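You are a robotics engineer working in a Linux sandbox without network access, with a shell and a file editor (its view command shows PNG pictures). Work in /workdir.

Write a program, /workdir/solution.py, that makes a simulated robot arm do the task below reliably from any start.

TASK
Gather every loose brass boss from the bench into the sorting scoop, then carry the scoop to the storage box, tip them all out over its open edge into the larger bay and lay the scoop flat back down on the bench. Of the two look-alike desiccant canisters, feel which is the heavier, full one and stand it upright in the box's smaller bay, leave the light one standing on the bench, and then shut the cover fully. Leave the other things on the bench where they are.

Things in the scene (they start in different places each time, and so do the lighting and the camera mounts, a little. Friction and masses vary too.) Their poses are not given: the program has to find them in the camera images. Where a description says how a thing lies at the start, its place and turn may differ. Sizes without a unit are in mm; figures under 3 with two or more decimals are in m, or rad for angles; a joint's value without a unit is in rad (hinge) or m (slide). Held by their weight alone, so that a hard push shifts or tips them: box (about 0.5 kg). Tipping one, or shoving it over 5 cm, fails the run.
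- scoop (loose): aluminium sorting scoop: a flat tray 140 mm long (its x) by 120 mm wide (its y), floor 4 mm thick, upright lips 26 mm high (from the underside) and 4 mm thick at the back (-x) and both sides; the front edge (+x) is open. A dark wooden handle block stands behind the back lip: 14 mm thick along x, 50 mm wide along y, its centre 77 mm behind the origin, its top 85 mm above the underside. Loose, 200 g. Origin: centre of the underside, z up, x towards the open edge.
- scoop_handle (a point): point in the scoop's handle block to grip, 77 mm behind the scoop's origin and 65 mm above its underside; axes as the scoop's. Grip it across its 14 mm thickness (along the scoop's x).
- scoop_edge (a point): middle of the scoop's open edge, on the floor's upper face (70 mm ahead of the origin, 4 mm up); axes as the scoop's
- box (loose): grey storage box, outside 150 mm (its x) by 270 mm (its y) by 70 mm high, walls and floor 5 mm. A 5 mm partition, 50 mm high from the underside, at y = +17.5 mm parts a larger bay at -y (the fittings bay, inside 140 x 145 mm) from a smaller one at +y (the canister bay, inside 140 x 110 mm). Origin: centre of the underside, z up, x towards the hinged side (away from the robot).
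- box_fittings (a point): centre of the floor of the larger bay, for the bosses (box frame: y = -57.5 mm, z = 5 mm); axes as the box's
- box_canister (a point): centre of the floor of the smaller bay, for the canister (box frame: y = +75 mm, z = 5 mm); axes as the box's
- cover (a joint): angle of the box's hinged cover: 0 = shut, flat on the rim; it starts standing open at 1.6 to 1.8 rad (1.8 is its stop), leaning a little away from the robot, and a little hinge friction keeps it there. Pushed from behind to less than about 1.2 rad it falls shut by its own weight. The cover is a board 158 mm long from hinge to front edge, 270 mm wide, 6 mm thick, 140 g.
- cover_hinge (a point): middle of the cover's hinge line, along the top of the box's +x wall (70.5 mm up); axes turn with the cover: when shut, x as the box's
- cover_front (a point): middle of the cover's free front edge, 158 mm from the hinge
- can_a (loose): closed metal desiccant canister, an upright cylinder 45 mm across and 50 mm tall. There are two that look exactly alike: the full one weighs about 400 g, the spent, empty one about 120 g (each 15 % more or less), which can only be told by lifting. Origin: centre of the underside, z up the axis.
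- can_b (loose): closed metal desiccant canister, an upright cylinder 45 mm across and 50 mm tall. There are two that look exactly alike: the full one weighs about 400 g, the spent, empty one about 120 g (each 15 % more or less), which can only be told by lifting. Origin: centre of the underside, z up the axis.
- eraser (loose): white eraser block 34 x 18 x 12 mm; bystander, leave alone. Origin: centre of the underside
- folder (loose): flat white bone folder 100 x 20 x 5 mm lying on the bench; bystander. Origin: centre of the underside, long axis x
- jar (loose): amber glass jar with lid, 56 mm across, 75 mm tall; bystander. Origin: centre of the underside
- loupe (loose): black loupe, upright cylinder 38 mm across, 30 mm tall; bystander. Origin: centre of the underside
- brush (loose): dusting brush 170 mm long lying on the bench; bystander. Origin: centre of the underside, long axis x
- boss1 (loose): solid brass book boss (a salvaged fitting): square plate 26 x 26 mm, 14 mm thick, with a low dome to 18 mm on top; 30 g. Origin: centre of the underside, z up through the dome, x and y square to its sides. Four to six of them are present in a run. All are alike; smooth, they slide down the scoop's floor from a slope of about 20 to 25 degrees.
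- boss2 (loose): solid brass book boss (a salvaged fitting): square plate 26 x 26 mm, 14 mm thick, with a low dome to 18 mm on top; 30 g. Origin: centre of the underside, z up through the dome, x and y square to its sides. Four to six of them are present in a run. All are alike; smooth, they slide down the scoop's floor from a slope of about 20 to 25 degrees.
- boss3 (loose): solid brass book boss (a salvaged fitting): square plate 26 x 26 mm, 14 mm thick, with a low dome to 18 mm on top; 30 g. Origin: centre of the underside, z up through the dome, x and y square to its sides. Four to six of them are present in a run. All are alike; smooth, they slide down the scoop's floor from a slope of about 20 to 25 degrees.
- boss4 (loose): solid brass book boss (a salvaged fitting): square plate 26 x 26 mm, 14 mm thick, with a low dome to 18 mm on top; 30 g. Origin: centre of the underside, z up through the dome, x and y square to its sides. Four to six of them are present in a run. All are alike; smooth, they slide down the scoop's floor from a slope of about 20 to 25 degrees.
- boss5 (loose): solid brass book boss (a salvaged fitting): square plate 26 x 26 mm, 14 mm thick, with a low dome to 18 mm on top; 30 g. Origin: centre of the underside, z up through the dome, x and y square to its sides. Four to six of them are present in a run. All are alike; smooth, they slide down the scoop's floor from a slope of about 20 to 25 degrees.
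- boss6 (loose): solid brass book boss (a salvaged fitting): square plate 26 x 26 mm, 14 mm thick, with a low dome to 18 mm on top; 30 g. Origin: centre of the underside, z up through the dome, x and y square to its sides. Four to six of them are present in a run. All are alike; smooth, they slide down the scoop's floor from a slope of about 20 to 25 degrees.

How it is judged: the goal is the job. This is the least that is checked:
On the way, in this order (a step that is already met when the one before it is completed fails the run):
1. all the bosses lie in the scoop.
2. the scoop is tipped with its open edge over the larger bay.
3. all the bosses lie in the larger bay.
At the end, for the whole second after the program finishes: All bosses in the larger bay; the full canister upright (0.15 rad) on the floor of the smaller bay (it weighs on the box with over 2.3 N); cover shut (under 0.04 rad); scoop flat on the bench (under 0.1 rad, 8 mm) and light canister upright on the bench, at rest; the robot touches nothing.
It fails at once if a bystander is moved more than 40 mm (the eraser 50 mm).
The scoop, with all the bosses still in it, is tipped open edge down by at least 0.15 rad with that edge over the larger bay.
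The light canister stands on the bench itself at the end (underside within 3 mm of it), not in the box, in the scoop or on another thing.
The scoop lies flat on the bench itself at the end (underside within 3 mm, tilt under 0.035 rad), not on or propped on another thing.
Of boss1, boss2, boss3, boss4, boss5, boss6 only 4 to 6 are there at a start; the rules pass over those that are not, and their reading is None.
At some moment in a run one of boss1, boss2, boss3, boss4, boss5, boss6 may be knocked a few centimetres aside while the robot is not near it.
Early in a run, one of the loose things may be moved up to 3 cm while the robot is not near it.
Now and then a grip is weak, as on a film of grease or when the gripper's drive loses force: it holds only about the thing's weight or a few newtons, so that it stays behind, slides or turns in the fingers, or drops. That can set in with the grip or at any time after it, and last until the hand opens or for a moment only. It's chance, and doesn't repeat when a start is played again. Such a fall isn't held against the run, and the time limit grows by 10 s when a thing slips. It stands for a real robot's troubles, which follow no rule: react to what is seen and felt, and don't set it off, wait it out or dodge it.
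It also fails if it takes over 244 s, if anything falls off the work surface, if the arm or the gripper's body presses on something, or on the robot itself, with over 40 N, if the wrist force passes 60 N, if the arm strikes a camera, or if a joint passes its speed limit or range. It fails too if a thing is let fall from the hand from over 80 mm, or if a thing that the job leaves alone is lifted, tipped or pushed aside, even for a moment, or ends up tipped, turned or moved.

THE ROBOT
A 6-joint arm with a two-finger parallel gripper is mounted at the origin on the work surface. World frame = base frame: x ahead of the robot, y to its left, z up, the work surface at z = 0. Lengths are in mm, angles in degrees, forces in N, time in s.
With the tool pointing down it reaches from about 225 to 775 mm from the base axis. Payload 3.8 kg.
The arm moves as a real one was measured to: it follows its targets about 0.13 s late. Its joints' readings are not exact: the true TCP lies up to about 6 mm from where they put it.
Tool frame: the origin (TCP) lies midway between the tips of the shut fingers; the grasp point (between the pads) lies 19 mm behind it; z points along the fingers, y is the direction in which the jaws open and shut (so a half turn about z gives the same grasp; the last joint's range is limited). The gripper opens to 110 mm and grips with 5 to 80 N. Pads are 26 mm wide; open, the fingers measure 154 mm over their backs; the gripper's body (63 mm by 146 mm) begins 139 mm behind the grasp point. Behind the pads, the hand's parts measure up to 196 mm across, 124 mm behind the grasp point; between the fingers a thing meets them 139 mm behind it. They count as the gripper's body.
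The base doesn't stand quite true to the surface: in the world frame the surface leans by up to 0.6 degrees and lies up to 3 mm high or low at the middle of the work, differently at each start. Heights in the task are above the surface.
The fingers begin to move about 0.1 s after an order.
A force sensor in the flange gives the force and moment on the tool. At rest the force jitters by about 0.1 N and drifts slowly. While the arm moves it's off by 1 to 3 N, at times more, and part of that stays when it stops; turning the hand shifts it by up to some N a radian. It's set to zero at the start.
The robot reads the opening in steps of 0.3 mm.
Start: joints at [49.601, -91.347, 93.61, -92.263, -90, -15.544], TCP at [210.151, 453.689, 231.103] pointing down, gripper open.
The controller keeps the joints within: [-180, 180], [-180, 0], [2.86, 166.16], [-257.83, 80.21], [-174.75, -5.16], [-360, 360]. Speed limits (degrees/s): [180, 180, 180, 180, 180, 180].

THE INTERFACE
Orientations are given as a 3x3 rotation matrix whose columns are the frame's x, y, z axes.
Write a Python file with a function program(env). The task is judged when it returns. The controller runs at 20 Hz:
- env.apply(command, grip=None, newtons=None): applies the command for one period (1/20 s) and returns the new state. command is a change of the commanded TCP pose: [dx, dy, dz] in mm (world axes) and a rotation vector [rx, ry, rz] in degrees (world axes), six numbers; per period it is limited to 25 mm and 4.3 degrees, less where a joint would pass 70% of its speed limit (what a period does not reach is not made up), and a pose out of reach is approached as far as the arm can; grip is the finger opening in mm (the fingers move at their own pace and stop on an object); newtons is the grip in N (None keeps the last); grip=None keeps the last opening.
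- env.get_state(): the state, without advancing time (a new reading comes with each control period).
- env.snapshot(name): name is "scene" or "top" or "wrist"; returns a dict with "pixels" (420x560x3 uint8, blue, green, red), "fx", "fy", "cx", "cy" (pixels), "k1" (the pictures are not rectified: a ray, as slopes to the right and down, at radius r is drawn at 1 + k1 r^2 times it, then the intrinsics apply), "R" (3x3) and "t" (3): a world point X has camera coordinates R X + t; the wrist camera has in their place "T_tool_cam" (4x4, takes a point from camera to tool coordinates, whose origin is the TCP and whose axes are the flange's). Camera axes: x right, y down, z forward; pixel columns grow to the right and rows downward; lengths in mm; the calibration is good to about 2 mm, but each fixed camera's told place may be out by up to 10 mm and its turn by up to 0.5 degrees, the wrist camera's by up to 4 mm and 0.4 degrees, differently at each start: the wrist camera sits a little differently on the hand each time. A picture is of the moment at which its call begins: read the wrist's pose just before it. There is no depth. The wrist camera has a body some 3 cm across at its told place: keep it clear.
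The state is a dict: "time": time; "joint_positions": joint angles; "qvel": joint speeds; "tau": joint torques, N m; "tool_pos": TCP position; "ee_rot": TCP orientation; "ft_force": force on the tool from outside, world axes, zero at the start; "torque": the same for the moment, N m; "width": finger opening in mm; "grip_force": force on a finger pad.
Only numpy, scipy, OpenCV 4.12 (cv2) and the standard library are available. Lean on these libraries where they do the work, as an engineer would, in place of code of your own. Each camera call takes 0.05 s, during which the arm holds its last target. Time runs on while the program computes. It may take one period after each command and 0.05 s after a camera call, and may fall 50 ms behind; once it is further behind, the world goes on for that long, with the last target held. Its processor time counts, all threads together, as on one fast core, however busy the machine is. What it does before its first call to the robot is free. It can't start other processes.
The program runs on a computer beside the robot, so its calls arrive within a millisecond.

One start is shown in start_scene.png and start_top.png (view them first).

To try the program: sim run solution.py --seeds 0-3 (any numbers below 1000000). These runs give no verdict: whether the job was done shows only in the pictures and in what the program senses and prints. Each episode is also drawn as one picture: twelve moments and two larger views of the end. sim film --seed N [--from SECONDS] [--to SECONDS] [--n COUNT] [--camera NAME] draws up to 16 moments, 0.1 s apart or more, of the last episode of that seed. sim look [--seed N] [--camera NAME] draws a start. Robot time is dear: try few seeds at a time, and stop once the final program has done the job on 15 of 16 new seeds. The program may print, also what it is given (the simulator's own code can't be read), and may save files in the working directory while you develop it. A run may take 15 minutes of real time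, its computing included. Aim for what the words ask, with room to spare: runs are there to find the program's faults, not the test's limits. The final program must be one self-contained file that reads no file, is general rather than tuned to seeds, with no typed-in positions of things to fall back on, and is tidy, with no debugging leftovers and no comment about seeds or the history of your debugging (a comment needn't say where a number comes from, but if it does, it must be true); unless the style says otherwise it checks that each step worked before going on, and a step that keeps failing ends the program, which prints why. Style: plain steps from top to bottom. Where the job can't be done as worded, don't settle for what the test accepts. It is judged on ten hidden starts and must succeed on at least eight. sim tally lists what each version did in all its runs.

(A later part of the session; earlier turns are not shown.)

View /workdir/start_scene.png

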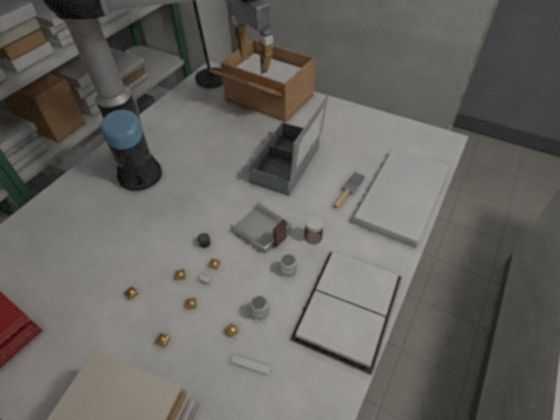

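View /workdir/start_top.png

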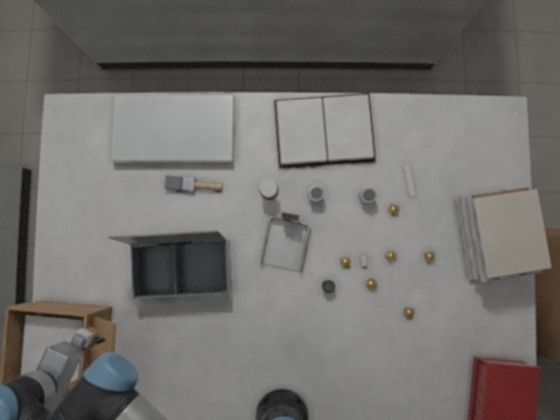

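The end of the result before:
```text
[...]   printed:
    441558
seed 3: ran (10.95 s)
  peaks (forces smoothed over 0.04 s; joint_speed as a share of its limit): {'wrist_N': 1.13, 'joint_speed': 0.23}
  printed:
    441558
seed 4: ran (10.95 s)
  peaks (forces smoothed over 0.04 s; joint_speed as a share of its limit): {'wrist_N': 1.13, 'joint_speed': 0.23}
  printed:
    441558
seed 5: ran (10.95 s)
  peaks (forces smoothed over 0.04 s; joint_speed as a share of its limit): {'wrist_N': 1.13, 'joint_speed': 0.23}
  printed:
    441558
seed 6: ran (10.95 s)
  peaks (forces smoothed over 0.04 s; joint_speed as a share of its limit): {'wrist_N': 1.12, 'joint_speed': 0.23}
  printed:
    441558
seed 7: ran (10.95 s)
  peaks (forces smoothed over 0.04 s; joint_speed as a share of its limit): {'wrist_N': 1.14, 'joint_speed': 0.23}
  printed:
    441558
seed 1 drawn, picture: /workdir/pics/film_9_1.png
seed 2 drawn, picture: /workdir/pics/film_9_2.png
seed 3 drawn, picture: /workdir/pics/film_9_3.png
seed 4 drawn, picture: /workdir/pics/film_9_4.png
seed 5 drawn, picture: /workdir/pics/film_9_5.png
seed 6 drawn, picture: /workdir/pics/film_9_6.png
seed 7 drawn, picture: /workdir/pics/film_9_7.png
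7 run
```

```bash
cd /workdir; mv d/s_441558.pkl d/s_7.pkl; cat > show.py <<'E'
import pickle,sys,cv2,numpy as np
def sheet(ims,path,cols=3):
    ims=list(ims)
    while len(ims)%cols: ims.append(np.zeros_like(ims[0]))
    cv2.imwrite(path,np.vstack([np.hstack(ims[i:i+cols]) for i in range(0,len(ims),cols)]))
if __name__=='__main__':
    o,l=pickle.load(open(sys.argv[1],'rb'))
    sheet([s['pixels'] for s in o],'m.png')
    print(o[-1].get('T_tool_cam'))
E
python3 show.py d/s_7.pkl
```

View /workdir/m.png

View /workdir/pics/film_2_0.png

```text
[[ 2.89578975e-04  9.80066582e-01  1.98669101e-01 -6.52623215e+01]
 [-9.99999827e-01  3.85534172e-04 -4.44307812e-04  9.91944089e+00]
 [-5.12044966e-04 -1.98668938e-01  9.80066524e-01 -2.21763196e+02]
 [ 0.00000000e+00  0.00000000e+00  0.00000000e+00  1.00000000e+00]]
```

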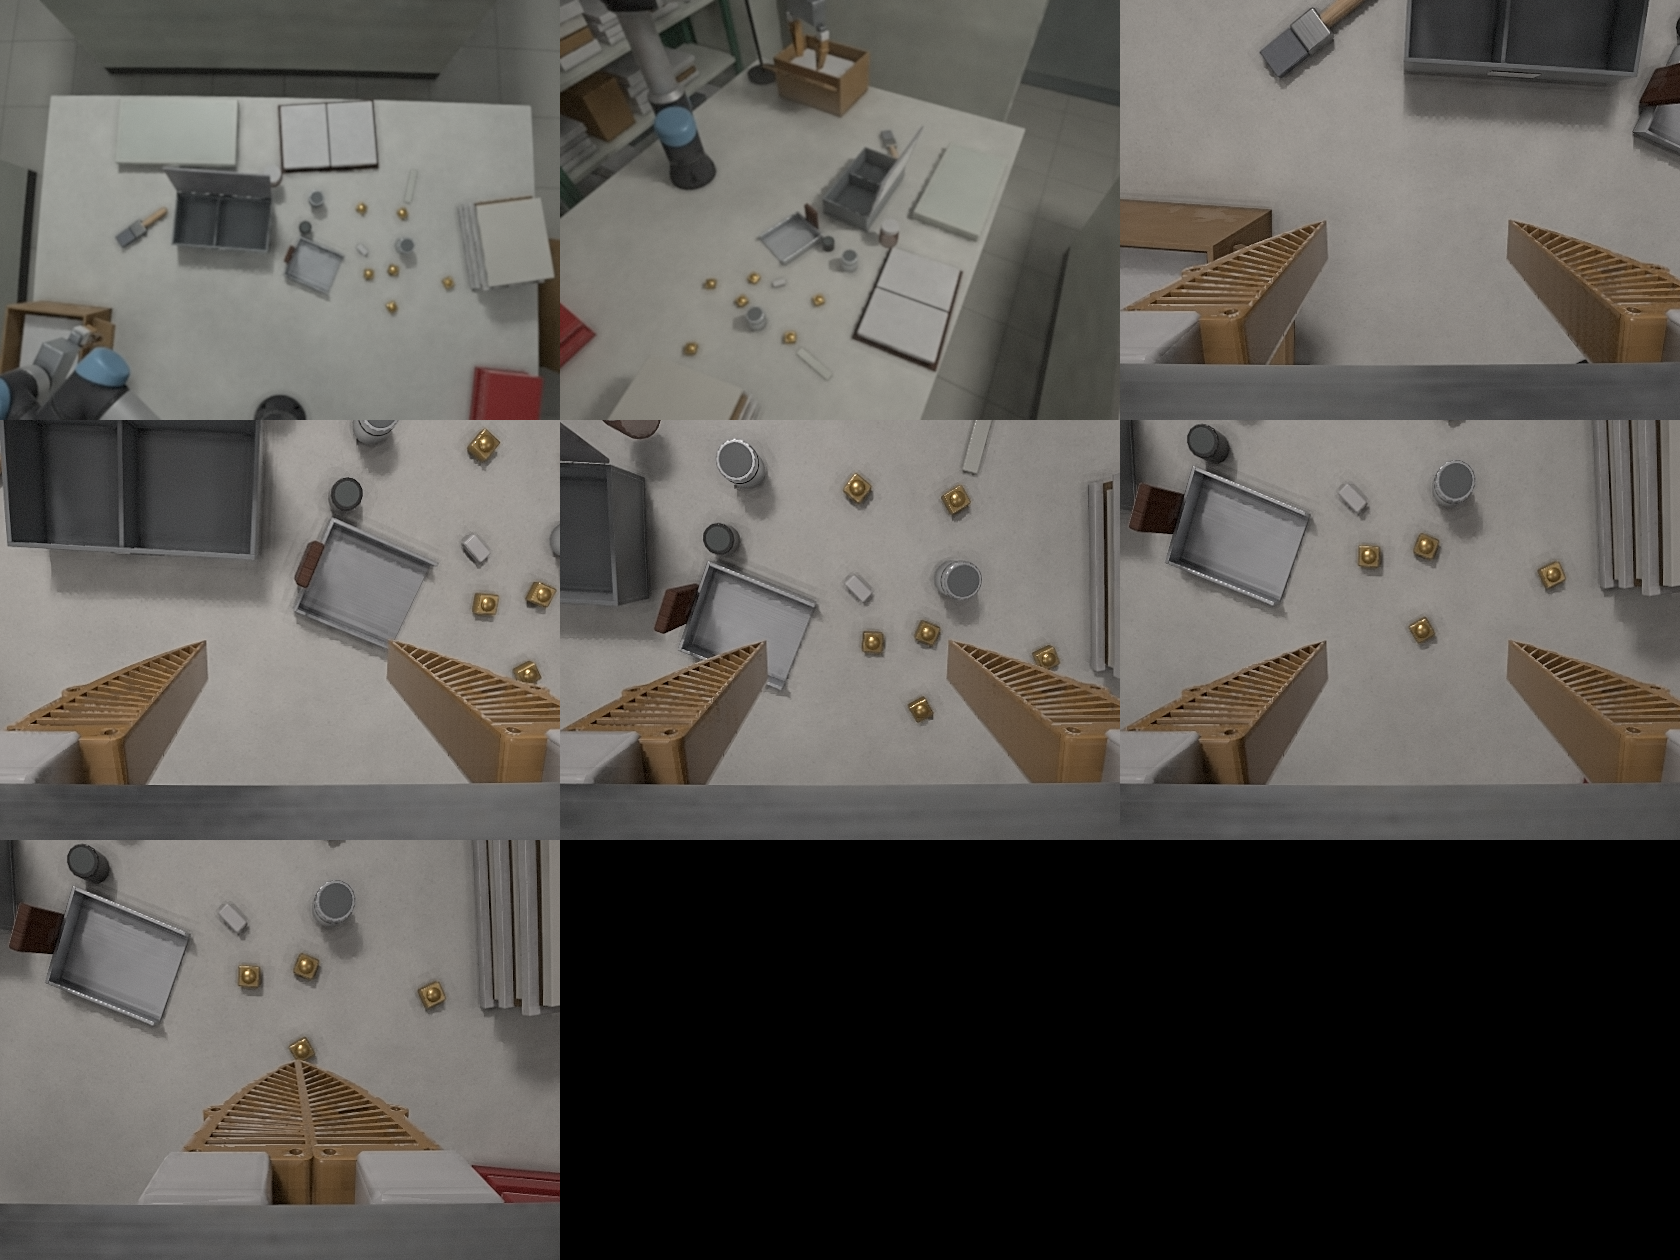

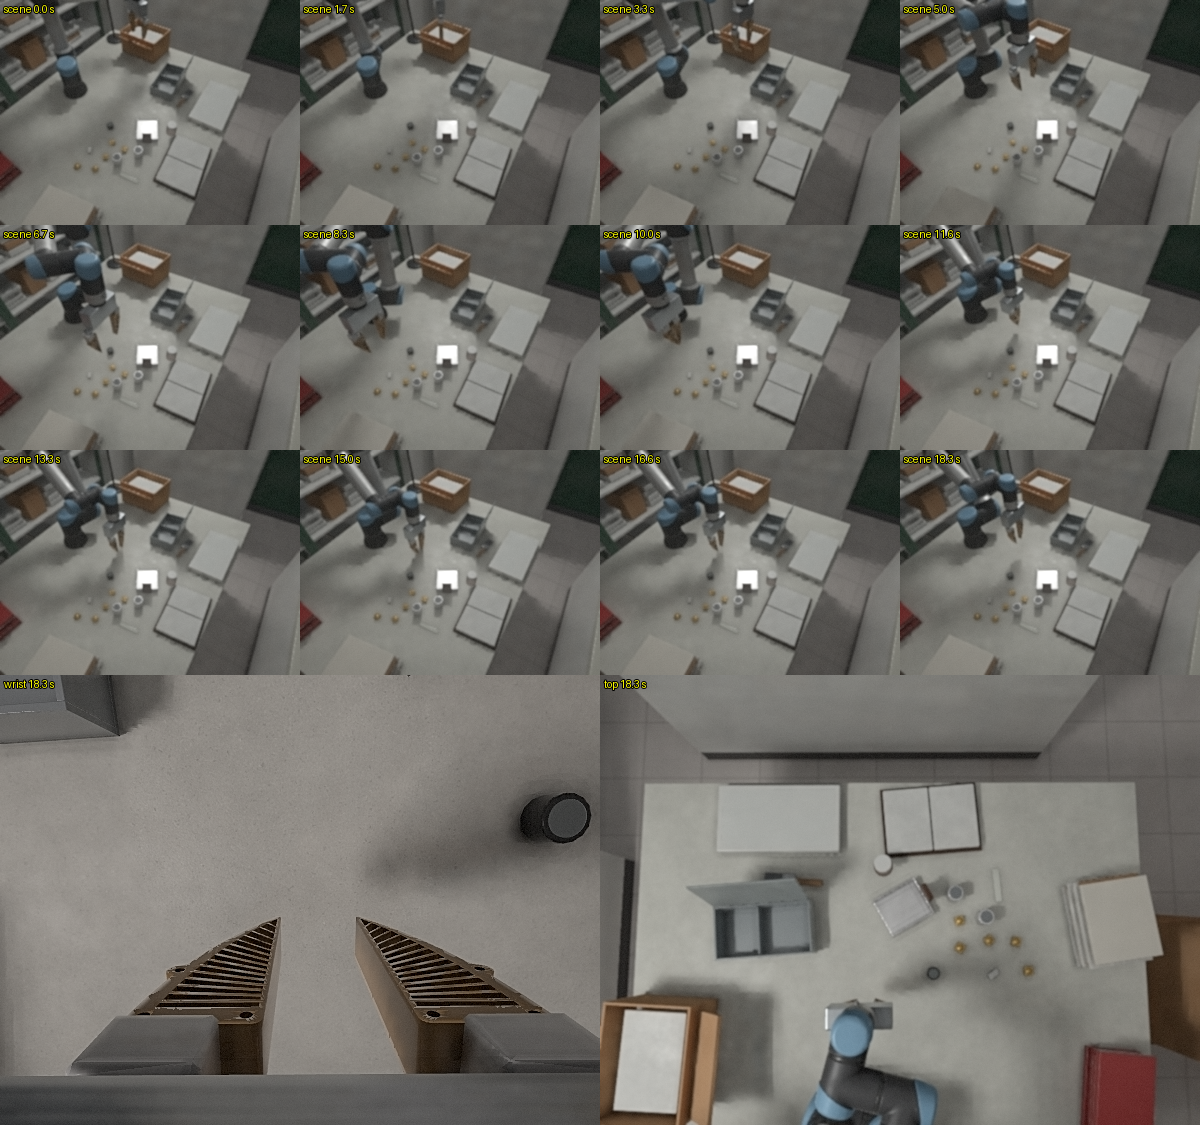

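```bash
cd /workdir; rm pics/look*; for s in $(seq 8 31); do sim look --seed $s --camera top | sed 's/picture: //'; done > l.txt; python3 -c "
import cv2,show
f=open('l.txt').read().split()
im=[cv2.imread(x)[80:400,60:510] for x in f]
show.sheet(im[:12],'m.png',4);show.sheet(im[12:],'m2.png',4)"
```

View /workdir/m.png

View /workdir/m2.png

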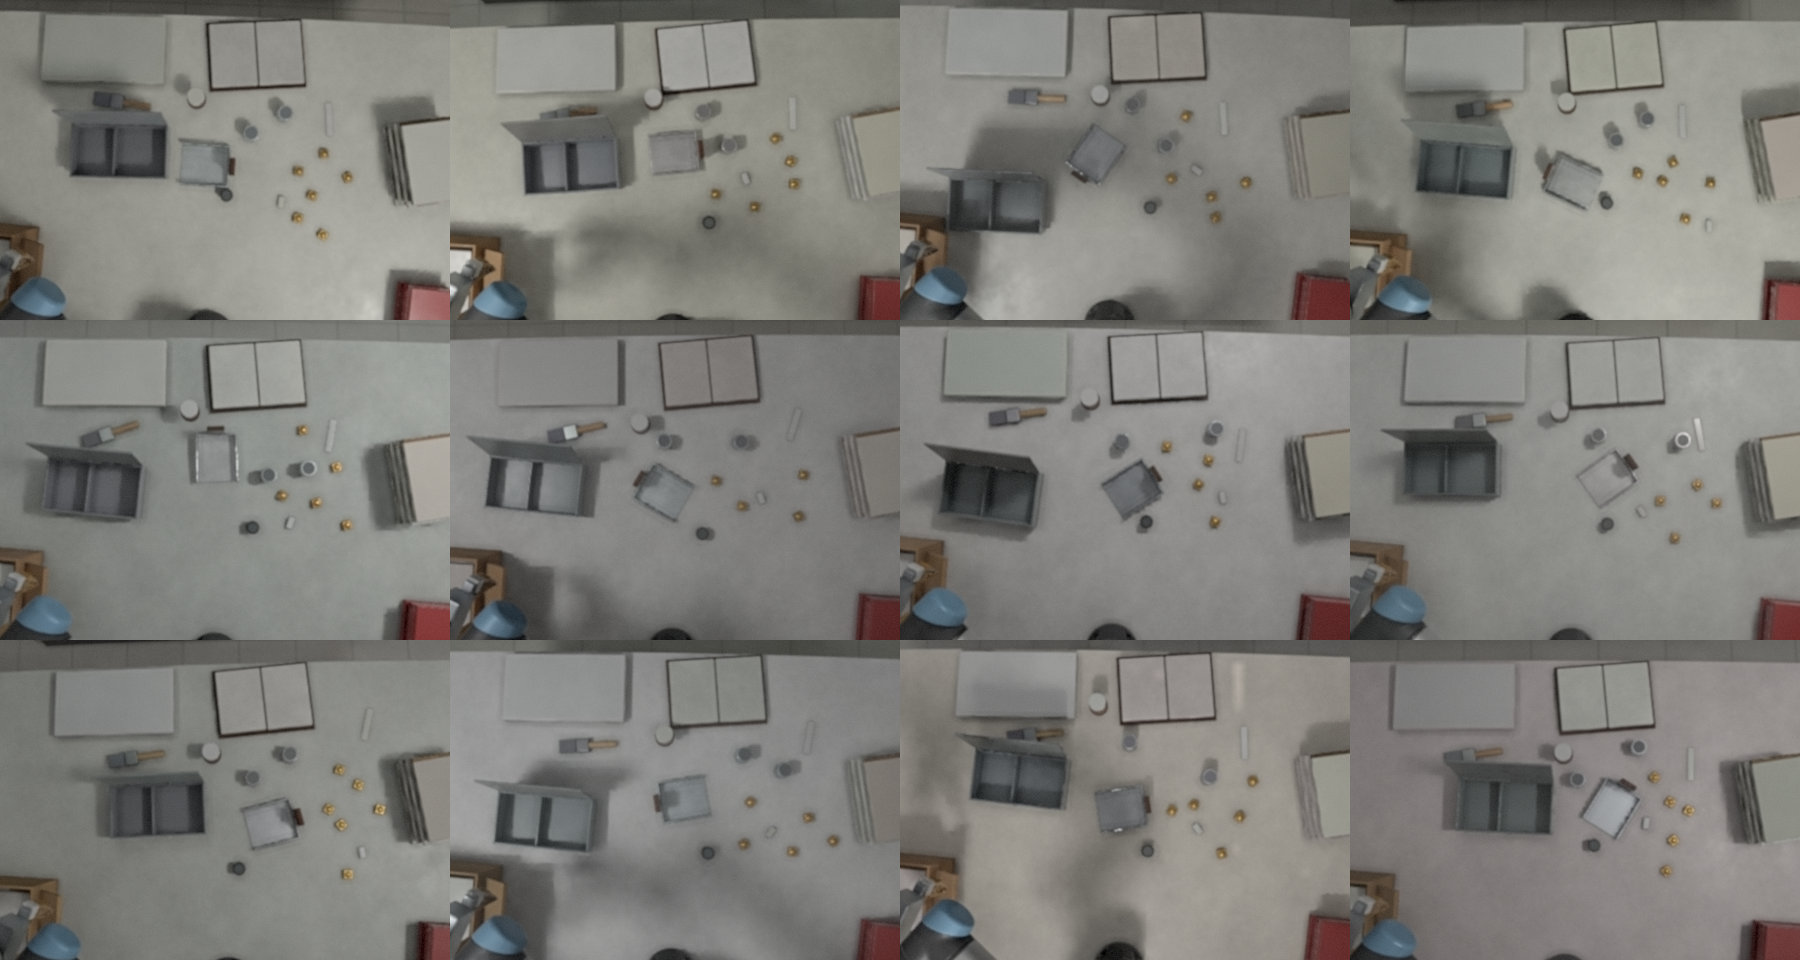

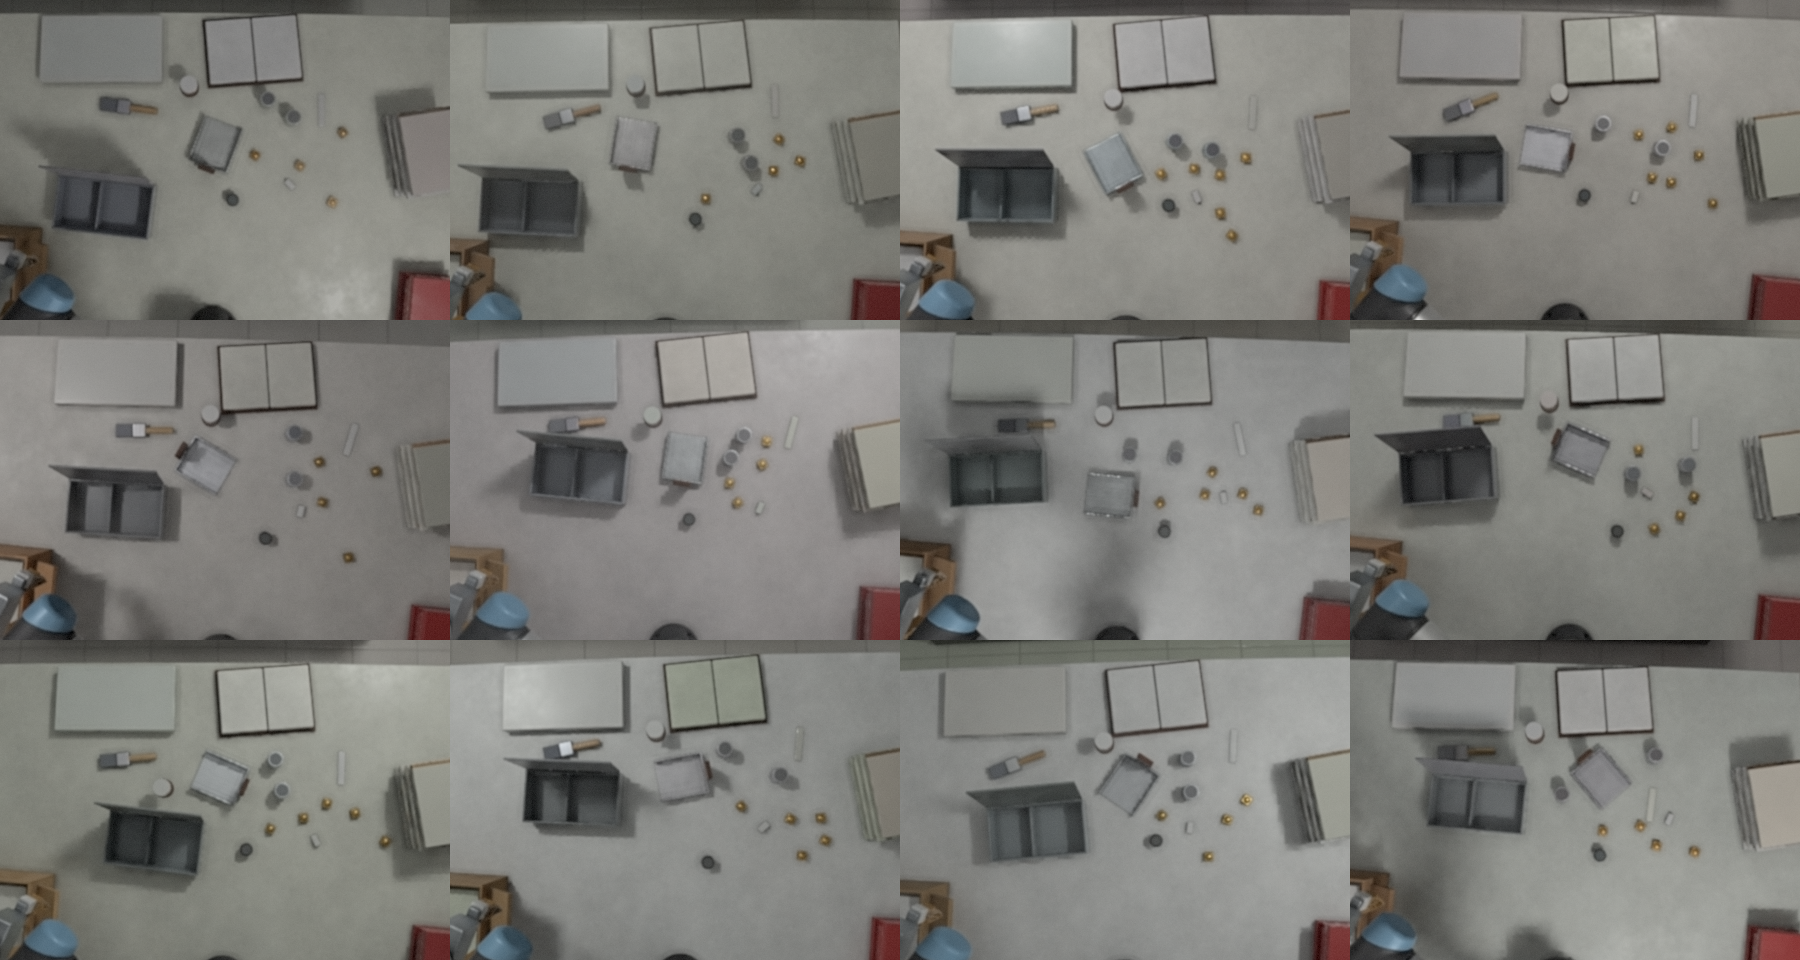

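```bash
cd /workdir; python3 - <<'E'
s=open('e2.py').read()
s=s[:s.index("    k=len(")]+'''    for p in ([400,280,300,-180,0],[505,-30,300,-180,0],[505,-300,300,-180,0],[305,-330,300,-180,0],[305,-50,300,-180,0]):
        a.move(p,400); a.wait(.25); snap('wrist')
    pickle.dump((out,a.log),open('d/v_%02d.pkl'%len([f for f in os.listdir('d') if f[0]=='v']) if 0 else 'd/v_%d.pkl'%int(abs(out[0]['t'][0])*1000),'wb')); print('id',int(abs(out[0]['t'][0])*1000))
'''
open('e3.py','w').write(s)
E
sim run e3.py --seeds 0,10,12,13,15,18,21,24,26,28 | grep -E "^seed.*ran|id "; ls d
```

```text
seed 0: ran (9.5 s)
    id 19371
seed 10: ran (9.5 s)
    id 39528
seed 12: ran (9.5 s)
    id 20701
seed 13: ran (9.5 s)
    id 503
seed 15: ran (9.5 s)
    id 6820
seed 18: ran (9.5 s)
    id 9573
seed 21: ran (9.5 s)
    id 16578
seed 24: ran (9.5 s)
    id 1755
seed 26: ran (9.5 s)
    id 15079
seed 28: ran (9.5 s)
    id 1795
e1.pkl
s_7.pkl
v_15079.pkl
v_16578.pkl
v_1755.pkl
v_1795.pkl
v_19371.pkl
v_20701.pkl
v_39528.pkl
v_503.pkl
v_6820.pkl
v_9573.pkl
```

```bash
cd /workdir/d; for p in 0:19371 10:39528 12:20701 13:503 15:6820 18:9573 21:16578 24:1755 26:15079 28:1795; do mv v_${p#*:}.pkl w_${p%:*}.pkl; done; cd ..; python3 -c "
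import pickle,show,cv2,numpy as np
ims=[]
for k in (0,10,15,21):
    o,l=pickle.load(open(f'd/w_{k}.pkl','rb')); ims+=[o[i]['pixels'] for i in (2,3,4)]
show.sheet(ims,'m.png')
ims=[]
for k in (0,10,12,13,15,18):
    o,l=pickle.load(open(f'd/w_{k}.pkl','rb')); p=o[6]['pixels']
    ims.append(cv2.resize(np.hstack([p[205:275,175:225],p[205:275,372:422]]),None,fx=6,fy=6,interpolation=cv2.INTER_NEAREST))
show.sheet(ims,'m2.png')
"
```

View /workdir/m.png

View /workdir/m2.png

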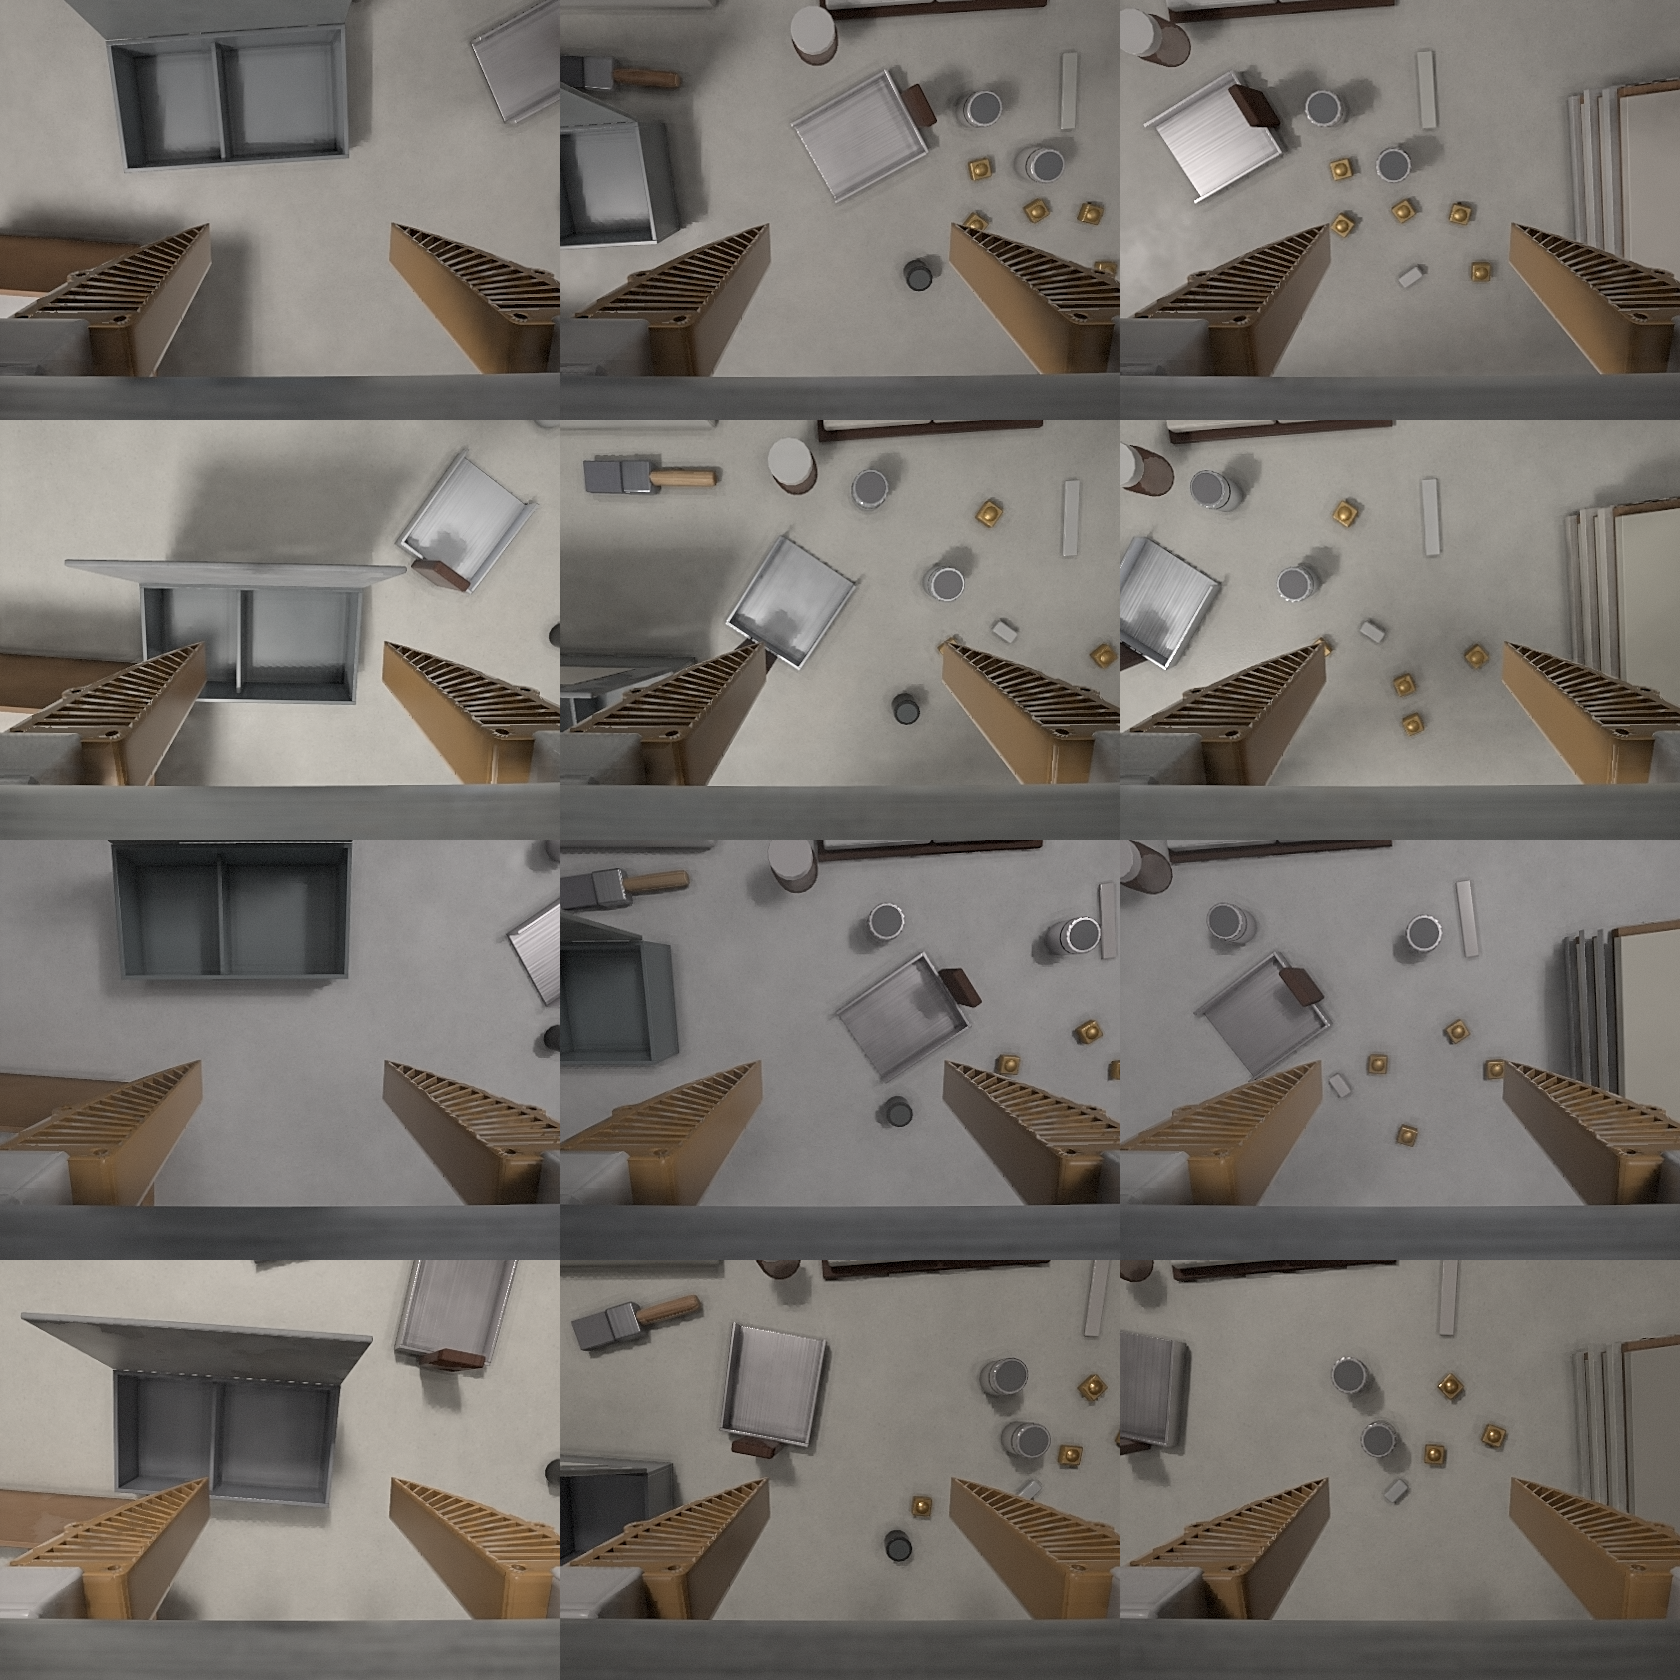

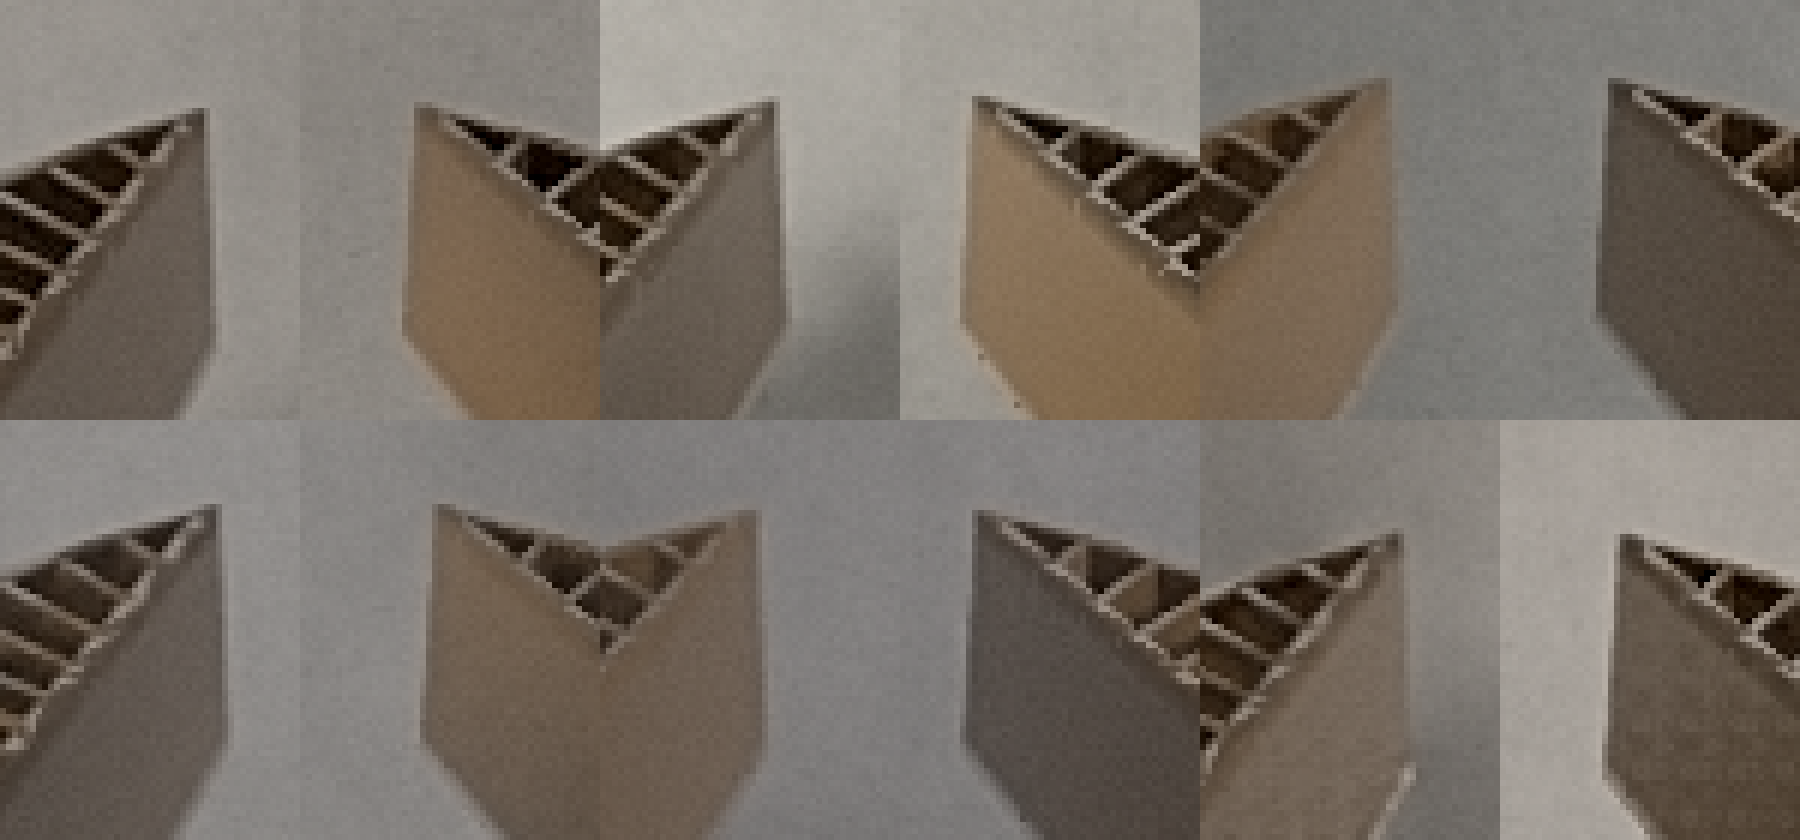

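```bash
cd /workdir; cat > t1.py <<'E'
import pickle,cv2,numpy as np,glob,show
ims=[]
for f in sorted(glob.glob('d/w_*.pkl')):
    o,l=pickle.load(open(f,'rb'))
    for i in (0,3,4):
        p=o[i]['pixels'].astype(np.float32)
        med=np.median(p[150:300:4,150:450:4].reshape(-1,3),0) if i==0 else np.median(p[:200:4,::4].reshape(-1,3),0)
        p=cv2.GaussianBlur(p*(med.mean()/med),(0,0),.7)
        hsv=cv2.cvtColor(p,cv2.COLOR_BGR2HSV)
        m=((hsv[...,1]>.3)&(hsv[...,0]>15)&(hsv[...,0]<65)&(hsv[...,2]>25)).astype(np.uint8)
        n,lab,st,c=cv2.connectedComponentsWithStats(m)
        print(f,i,med,[(st[k,4].item(),int(np.median(hsv[...,0][lab==k])),int(100*np.median(hsv[...,1][lab==k]))) for k in range(1,n) if 25<st[k,4]<2000])
        if i==4 and len(ims)<6: ims.append(np.where(m[...,None]>0,np.uint8([0,0,255]),o[i]['pixels']))
show.sheet(ims,'m.png')
E
python3 t1.py
```

View /workdir/m.png

```text
d/w_0.pkl 0 [134. 140. 141.] [(81, 26, 32), (50, 39, 37), (55, 38, 36), (62, 38, 38), (57, 38, 36), (59, 38, 37)]
d/w_0.pkl 3 [116. 120. 124.] [(26, 18, 37), (1536, 18, 38), (855, 25, 36), (482, 18, 35), (365, 38, 40), (372, 37, 41), (380, 37, 42), (296, 37, 40), (51, 28, 64), (54, 29, 56), (52, 27, 55), (90, 29, 49), (71, 27, 56), (363, 29, 54), (85, 27, 56), (400, 29, 50), (73, 27, 48), (202, 36, 40), (35, 22, 43), (109, 29, 52), (29, 29, 60)]
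d/w_0.pkl 4 [127. 132. 137.] [(1494, 18, 35), (133, 19, 35), (499, 26, 36), (1013, 18, 41), (330, 38, 38), (317, 38, 38), (327, 38, 39), (302, 38, 40), (36, 27, 50), (128, 29, 60), (53, 29, 49), (89, 29, 53), (114, 29, 61), (111, 29, 55), (136, 29, 54), (130, 27, 50), (42, 28, 52), (88, 27, 48), (301, 37, 42), (28, 26, 49), (27, 27, 40), (35, 26, 47), (61, 27, 44), (103, 29, 48), (45, 29, 40), (71, 27, 44)]
d/w_10.pkl 0 [121. 126. 127.] [(50, 37, 35), (41, 36, 35), (56, 37, 36), (48, 36, 36), (46, 36, 37), (58, 28, 34)]
d/w_10.pkl 3 [136. 143. 146.] [(603, 16, 34), (139, 16, 34), (36, 15, 32), (36, 17, 34), (28, 15, 34), (35, 29, 35), (412, 36, 40), (35, 34, 33), (382, 36, 45), (38, 29, 53), (51, 29, 52), (64, 29, 54), (169, 30, 55), (100, 29, 53), (241, 30, 58), (118, 30, 60), (116, 30, 59), (92, 29, 58), (354, 30, 53), (80, 28, 50), (80, 29, 55), (45, 29, 50), (47, 28, 48), (45, 30, 48), (947, 30, 48), (58, 30, 49), (29, 26, 43), (160, 29, 51), (256, 30, 52), (60, 29, 33), (52, 31, 35)]
d/w_10.pkl 4 [138. 145. 149.] [(306, 16, 32), (27, 17, 33), (42, 16, 30), (73, 16, 33), (418, 28, 35), (359, 37, 40), (60, 35, 33), (327, 36, 43), (51, 30, 55), (44, 29, 45), (67, 30, 61), (63, 29, 49), (354, 30, 56), (85, 30, 51), (116, 31, 55), (550, 31, 57), (114, 30, 59), (417, 30, 53), (321, 36, 41), (98, 28, 31), (1217, 31, 51), (306, 36, 42), (219, 30, 52), (47, 31, 32)]
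d/w_12.pkl 0 [135. 139. 136.] [(56, 33, 37), (56, 34, 38), (56, 34, 38), (63, 34, 38), (66, 33, 38), (40, 31, 33)]
d/w_12.pkl 3 [121. 124. 125.] [(246, 17, 32), (29, 19, 32), (29, 16, 32), (58, 16, 31), (107, 16, 33), (670, 28, 32), (33, 16, 30), (417, 34, 45), (310, 35, 49), (345, 34, 43), (376, 33, 44), (82, 29, 47), (57, 29, 59), (86, 29, 54), (113, 29, 52), (148, 33, 40)]
d/w_12.pkl 4 [128. 131. 132.] [(434, 16, 32), (292, 17, 32), (32, 17, 31), (32, 16, 32), (406, 33, 42), (442, 26, 34), (356, 33, 40), (339, 33, 42), (331, 33, 43), (83, 29, 47), (45, 29, 31), (55, 27, 59), (323, 33, 43), (33, 30, 40), (30, 30, 30)]
d/w_13.pkl 0 [125. 126. 127.] [(38, 37, 35), (33, 37, 35), (37, 37, 36), (41, 37, 35)]
d/w_13.pkl 3 [132. 134. 137.] [(1278, 17, 33), (551, 30, 31), (180, 37, 42), (276, 37, 38), (38, 27, 35), (42, 28, 36), (61, 27, 37), (65, 27, 36), (103, 29, 39), (80, 28, 37), (97, 28, 38), (122, 29, 41), (109, 29, 42), (147, 30, 45), (301, 37, 43), (28, 30, 31), (26, 30, 37), (26, 29, 31), (26, 31, 33), (72, 30, 35)]
d/w_13.pkl 4 [129. 131. 134.] [(876, 17, 33), (379, 28, 34), (287, 37, 39), (301, 37, 36), (279, 37, 38), (39, 29, 35), (44, 27, 38), (61, 29, 37), (65, 28, 38), (98, 29, 40), (73, 28, 36), (87, 28, 35), (42, 31, 31), (102, 29, 38), (133, 30, 39), (266, 37, 38), (314, 30, 41), (35, 30, 32)]
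d/w_15.pkl 0 [141. 144. 144.] [(39, 35, 35), (35, 35, 34), (41, 36, 35), (37, 35, 34), (1148, 29, 38), (821, 28, 34)]
d/w_15.pkl 3 [128. 129. 131.] [(152, 16, 35), (281, 16, 33), (30, 16, 33), (26, 17, 34), (312, 30, 30), (37, 16, 30), (69, 16, 30), (382, 35, 44), (344, 34, 41), (149, 35, 45), (129, 29, 38), (39, 27, 42), (76, 29, 37), (99, 28, 39)]
d/w_15.pkl 4 [132. 134. 137.] [(405, 28, 32), (228, 34, 38), (224, 34, 38), (256, 34, 38), (135, 29, 39), (43, 28, 42), (105, 29, 40), (32, 31, 36), (228, 34, 38)]
d/w_18.pkl 0 [134. 142. 146.] [(52, 37, 36), (47, 37, 37), (47, 37, 36), (54, 37, 36), (53, 37, 36)]
d/w_18.pkl 3 [130. 135. 140.] [(59, 15, 31), (28, 15, 34), (339, 37, 43), (325, 38, 41), (316, 37, 40), (344, 37, 44), (583, 31, 53), (59, 31, 61), (84, 30, 57), (107, 30, 55), (132, 31, 53), (134, 30, 59), (146, 30, 60), (1900, 31, 54), (41, 30, 40), (179, 29, 54), (99, 31, 36), (791, 31, 31)]
d/w_18.pkl 4 [115. 121. 126.] [(57, 17, 32), (26, 16, 32), (30, 15, 34), (360, 28, 32), (331, 37, 40), (286, 38, 39), (312, 37, 40), (290, 37, 38), (58, 29, 58), (56, 30, 59), (467, 31, 53), (82, 31, 58), (108, 31, 54), (158, 30, 59), (214, 31, 52), (132, 30, 52), (30, 28, 40), (30, 32, 42), (251, 37, 41), (207, 30, 48), (26, 28, 41), (34, 30, 33), (156, 29, 50), (87, 31, 36)]
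d/w_21.pkl 0 [129. 136. 136.] [(52, 36, 38), (54, 36, 38), (53, 36, 37), (46, 36, 34), (1228, 27, 34), (577, 28, 40), (81, 29, 33)]
d/w_21.pkl 3 [119. 126. 131.] [(31, 21, 35), (34, 17, 46), (49, 17, 43), (40, 17, 34), (31, 17, 36), (140, 18, 37), (27, 17, 35), (550, 26, 33), (438, 35, 44), (35, 35, 37), (381, 16, 35), (394, 35, 44), (318, 35, 43)]
d/w_21.pkl 4 [115. 122. 127.] [(51, 16, 42), (133, 17, 38), (27, 21, 34), (371, 26, 32), (341, 35, 44), (360, 35, 40), (34, 16, 32), (334, 35, 41)]
d/w_24.pkl 0 [121. 124. 127.] [(45, 37, 36), (55, 37, 39), (45, 37, 36), (54, 37, 39)]
d/w_24.pkl 3 [129. 132. 137.] [(68, 15, 41), (197, 15, 33), (463, 16, 38), (185, 16, 33), (444, 32, 31), (170, 15, 45), (516, 16, 41), (387, 36, 43), (345, 36, 46), (57, 30, 49), (28, 30, 36), (33, 31, 31)]
d/w_24.pkl 4 [123. 126. 131.] [(73, 16, 33), (38, 15, 33), (28, 16, 38), (30, 16, 39), (114, 16, 34), (481, 27, 36), (344, 37, 40), (351, 37, 43), (307, 37, 39), (52, 29, 52), (52, 30, 54), (31, 31, 37), (284, 36, 43)]
d/w_26.pkl 0 [141. 142. 142.] [(39, 37, 35), (38, 37, 36), (38, 37, 36), (38, 37, 35), (38, 37, 35)]
d/w_26.pkl 3 [139. 142. 145.] [(1200, 18, 32), (332, 33, 31), (372, 36, 42), (367, 36, 43), (344, 36, 42), (305, 36, 42), (466, 29, 59), (44, 26, 55), (251, 37, 45), (74, 28, 59), (97, 28, 62), (88, 29, 32), (116, 29, 62), (109, 28, 57), (41, 29, 55), (1307, 29, 48), (84, 30, 58), (340, 29, 38), (59, 28, 49), (33, 29, 37), (36, 27, 38), (27, 28, 36), (37, 30, 49), (28, 29, 36)]
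d/w_26.pkl 4 [124. 127. 130.] [(661, 18, 32), (30, 19, 31), (134, 18, 39), (134, 18, 40), (553, 28, 39), (318, 36, 43), (308, 37, 39), (311, 37, 41), (302, 36, 44), (53, 27, 61), (32, 25, 48), (430, 29, 56), (318, 36, 41), (74, 28, 63), (103, 29, 58), (42, 28, 55), (83, 29, 55), (347, 29, 47), (316, 29, 48), (36, 28, 38), (67, 26, 36), (40, 29, 48), (34, 30, 35)]
d/w_28.pkl 0 [132. 141. 139.] [(52, 37, 37), (55, 37, 37), (49, 37, 37), (44, 37, 36), (64, 37, 37)]
d/w_28.pkl 3 [126. 133. 135.] [(31, 16, 37), (32, 16, 36), (76, 16, 34), (84, 30, 30), (151, 30, 30), (26, 18, 35), (373, 36, 43), (395, 36, 46), (356, 36, 43), (307, 36, 43)]
d/w_28.pkl 4 [124. 131. 133.] [(42, 17, 37), (26, 17, 34), (47, 18, 33), (31, 17, 35), (32, 16, 34), (33, 18, 35), (117, 16, 34), (323, 29, 32), (59, 31, 37), (44, 15, 32), (318, 36, 41), (331, 36, 42), (329, 36, 41)]
```

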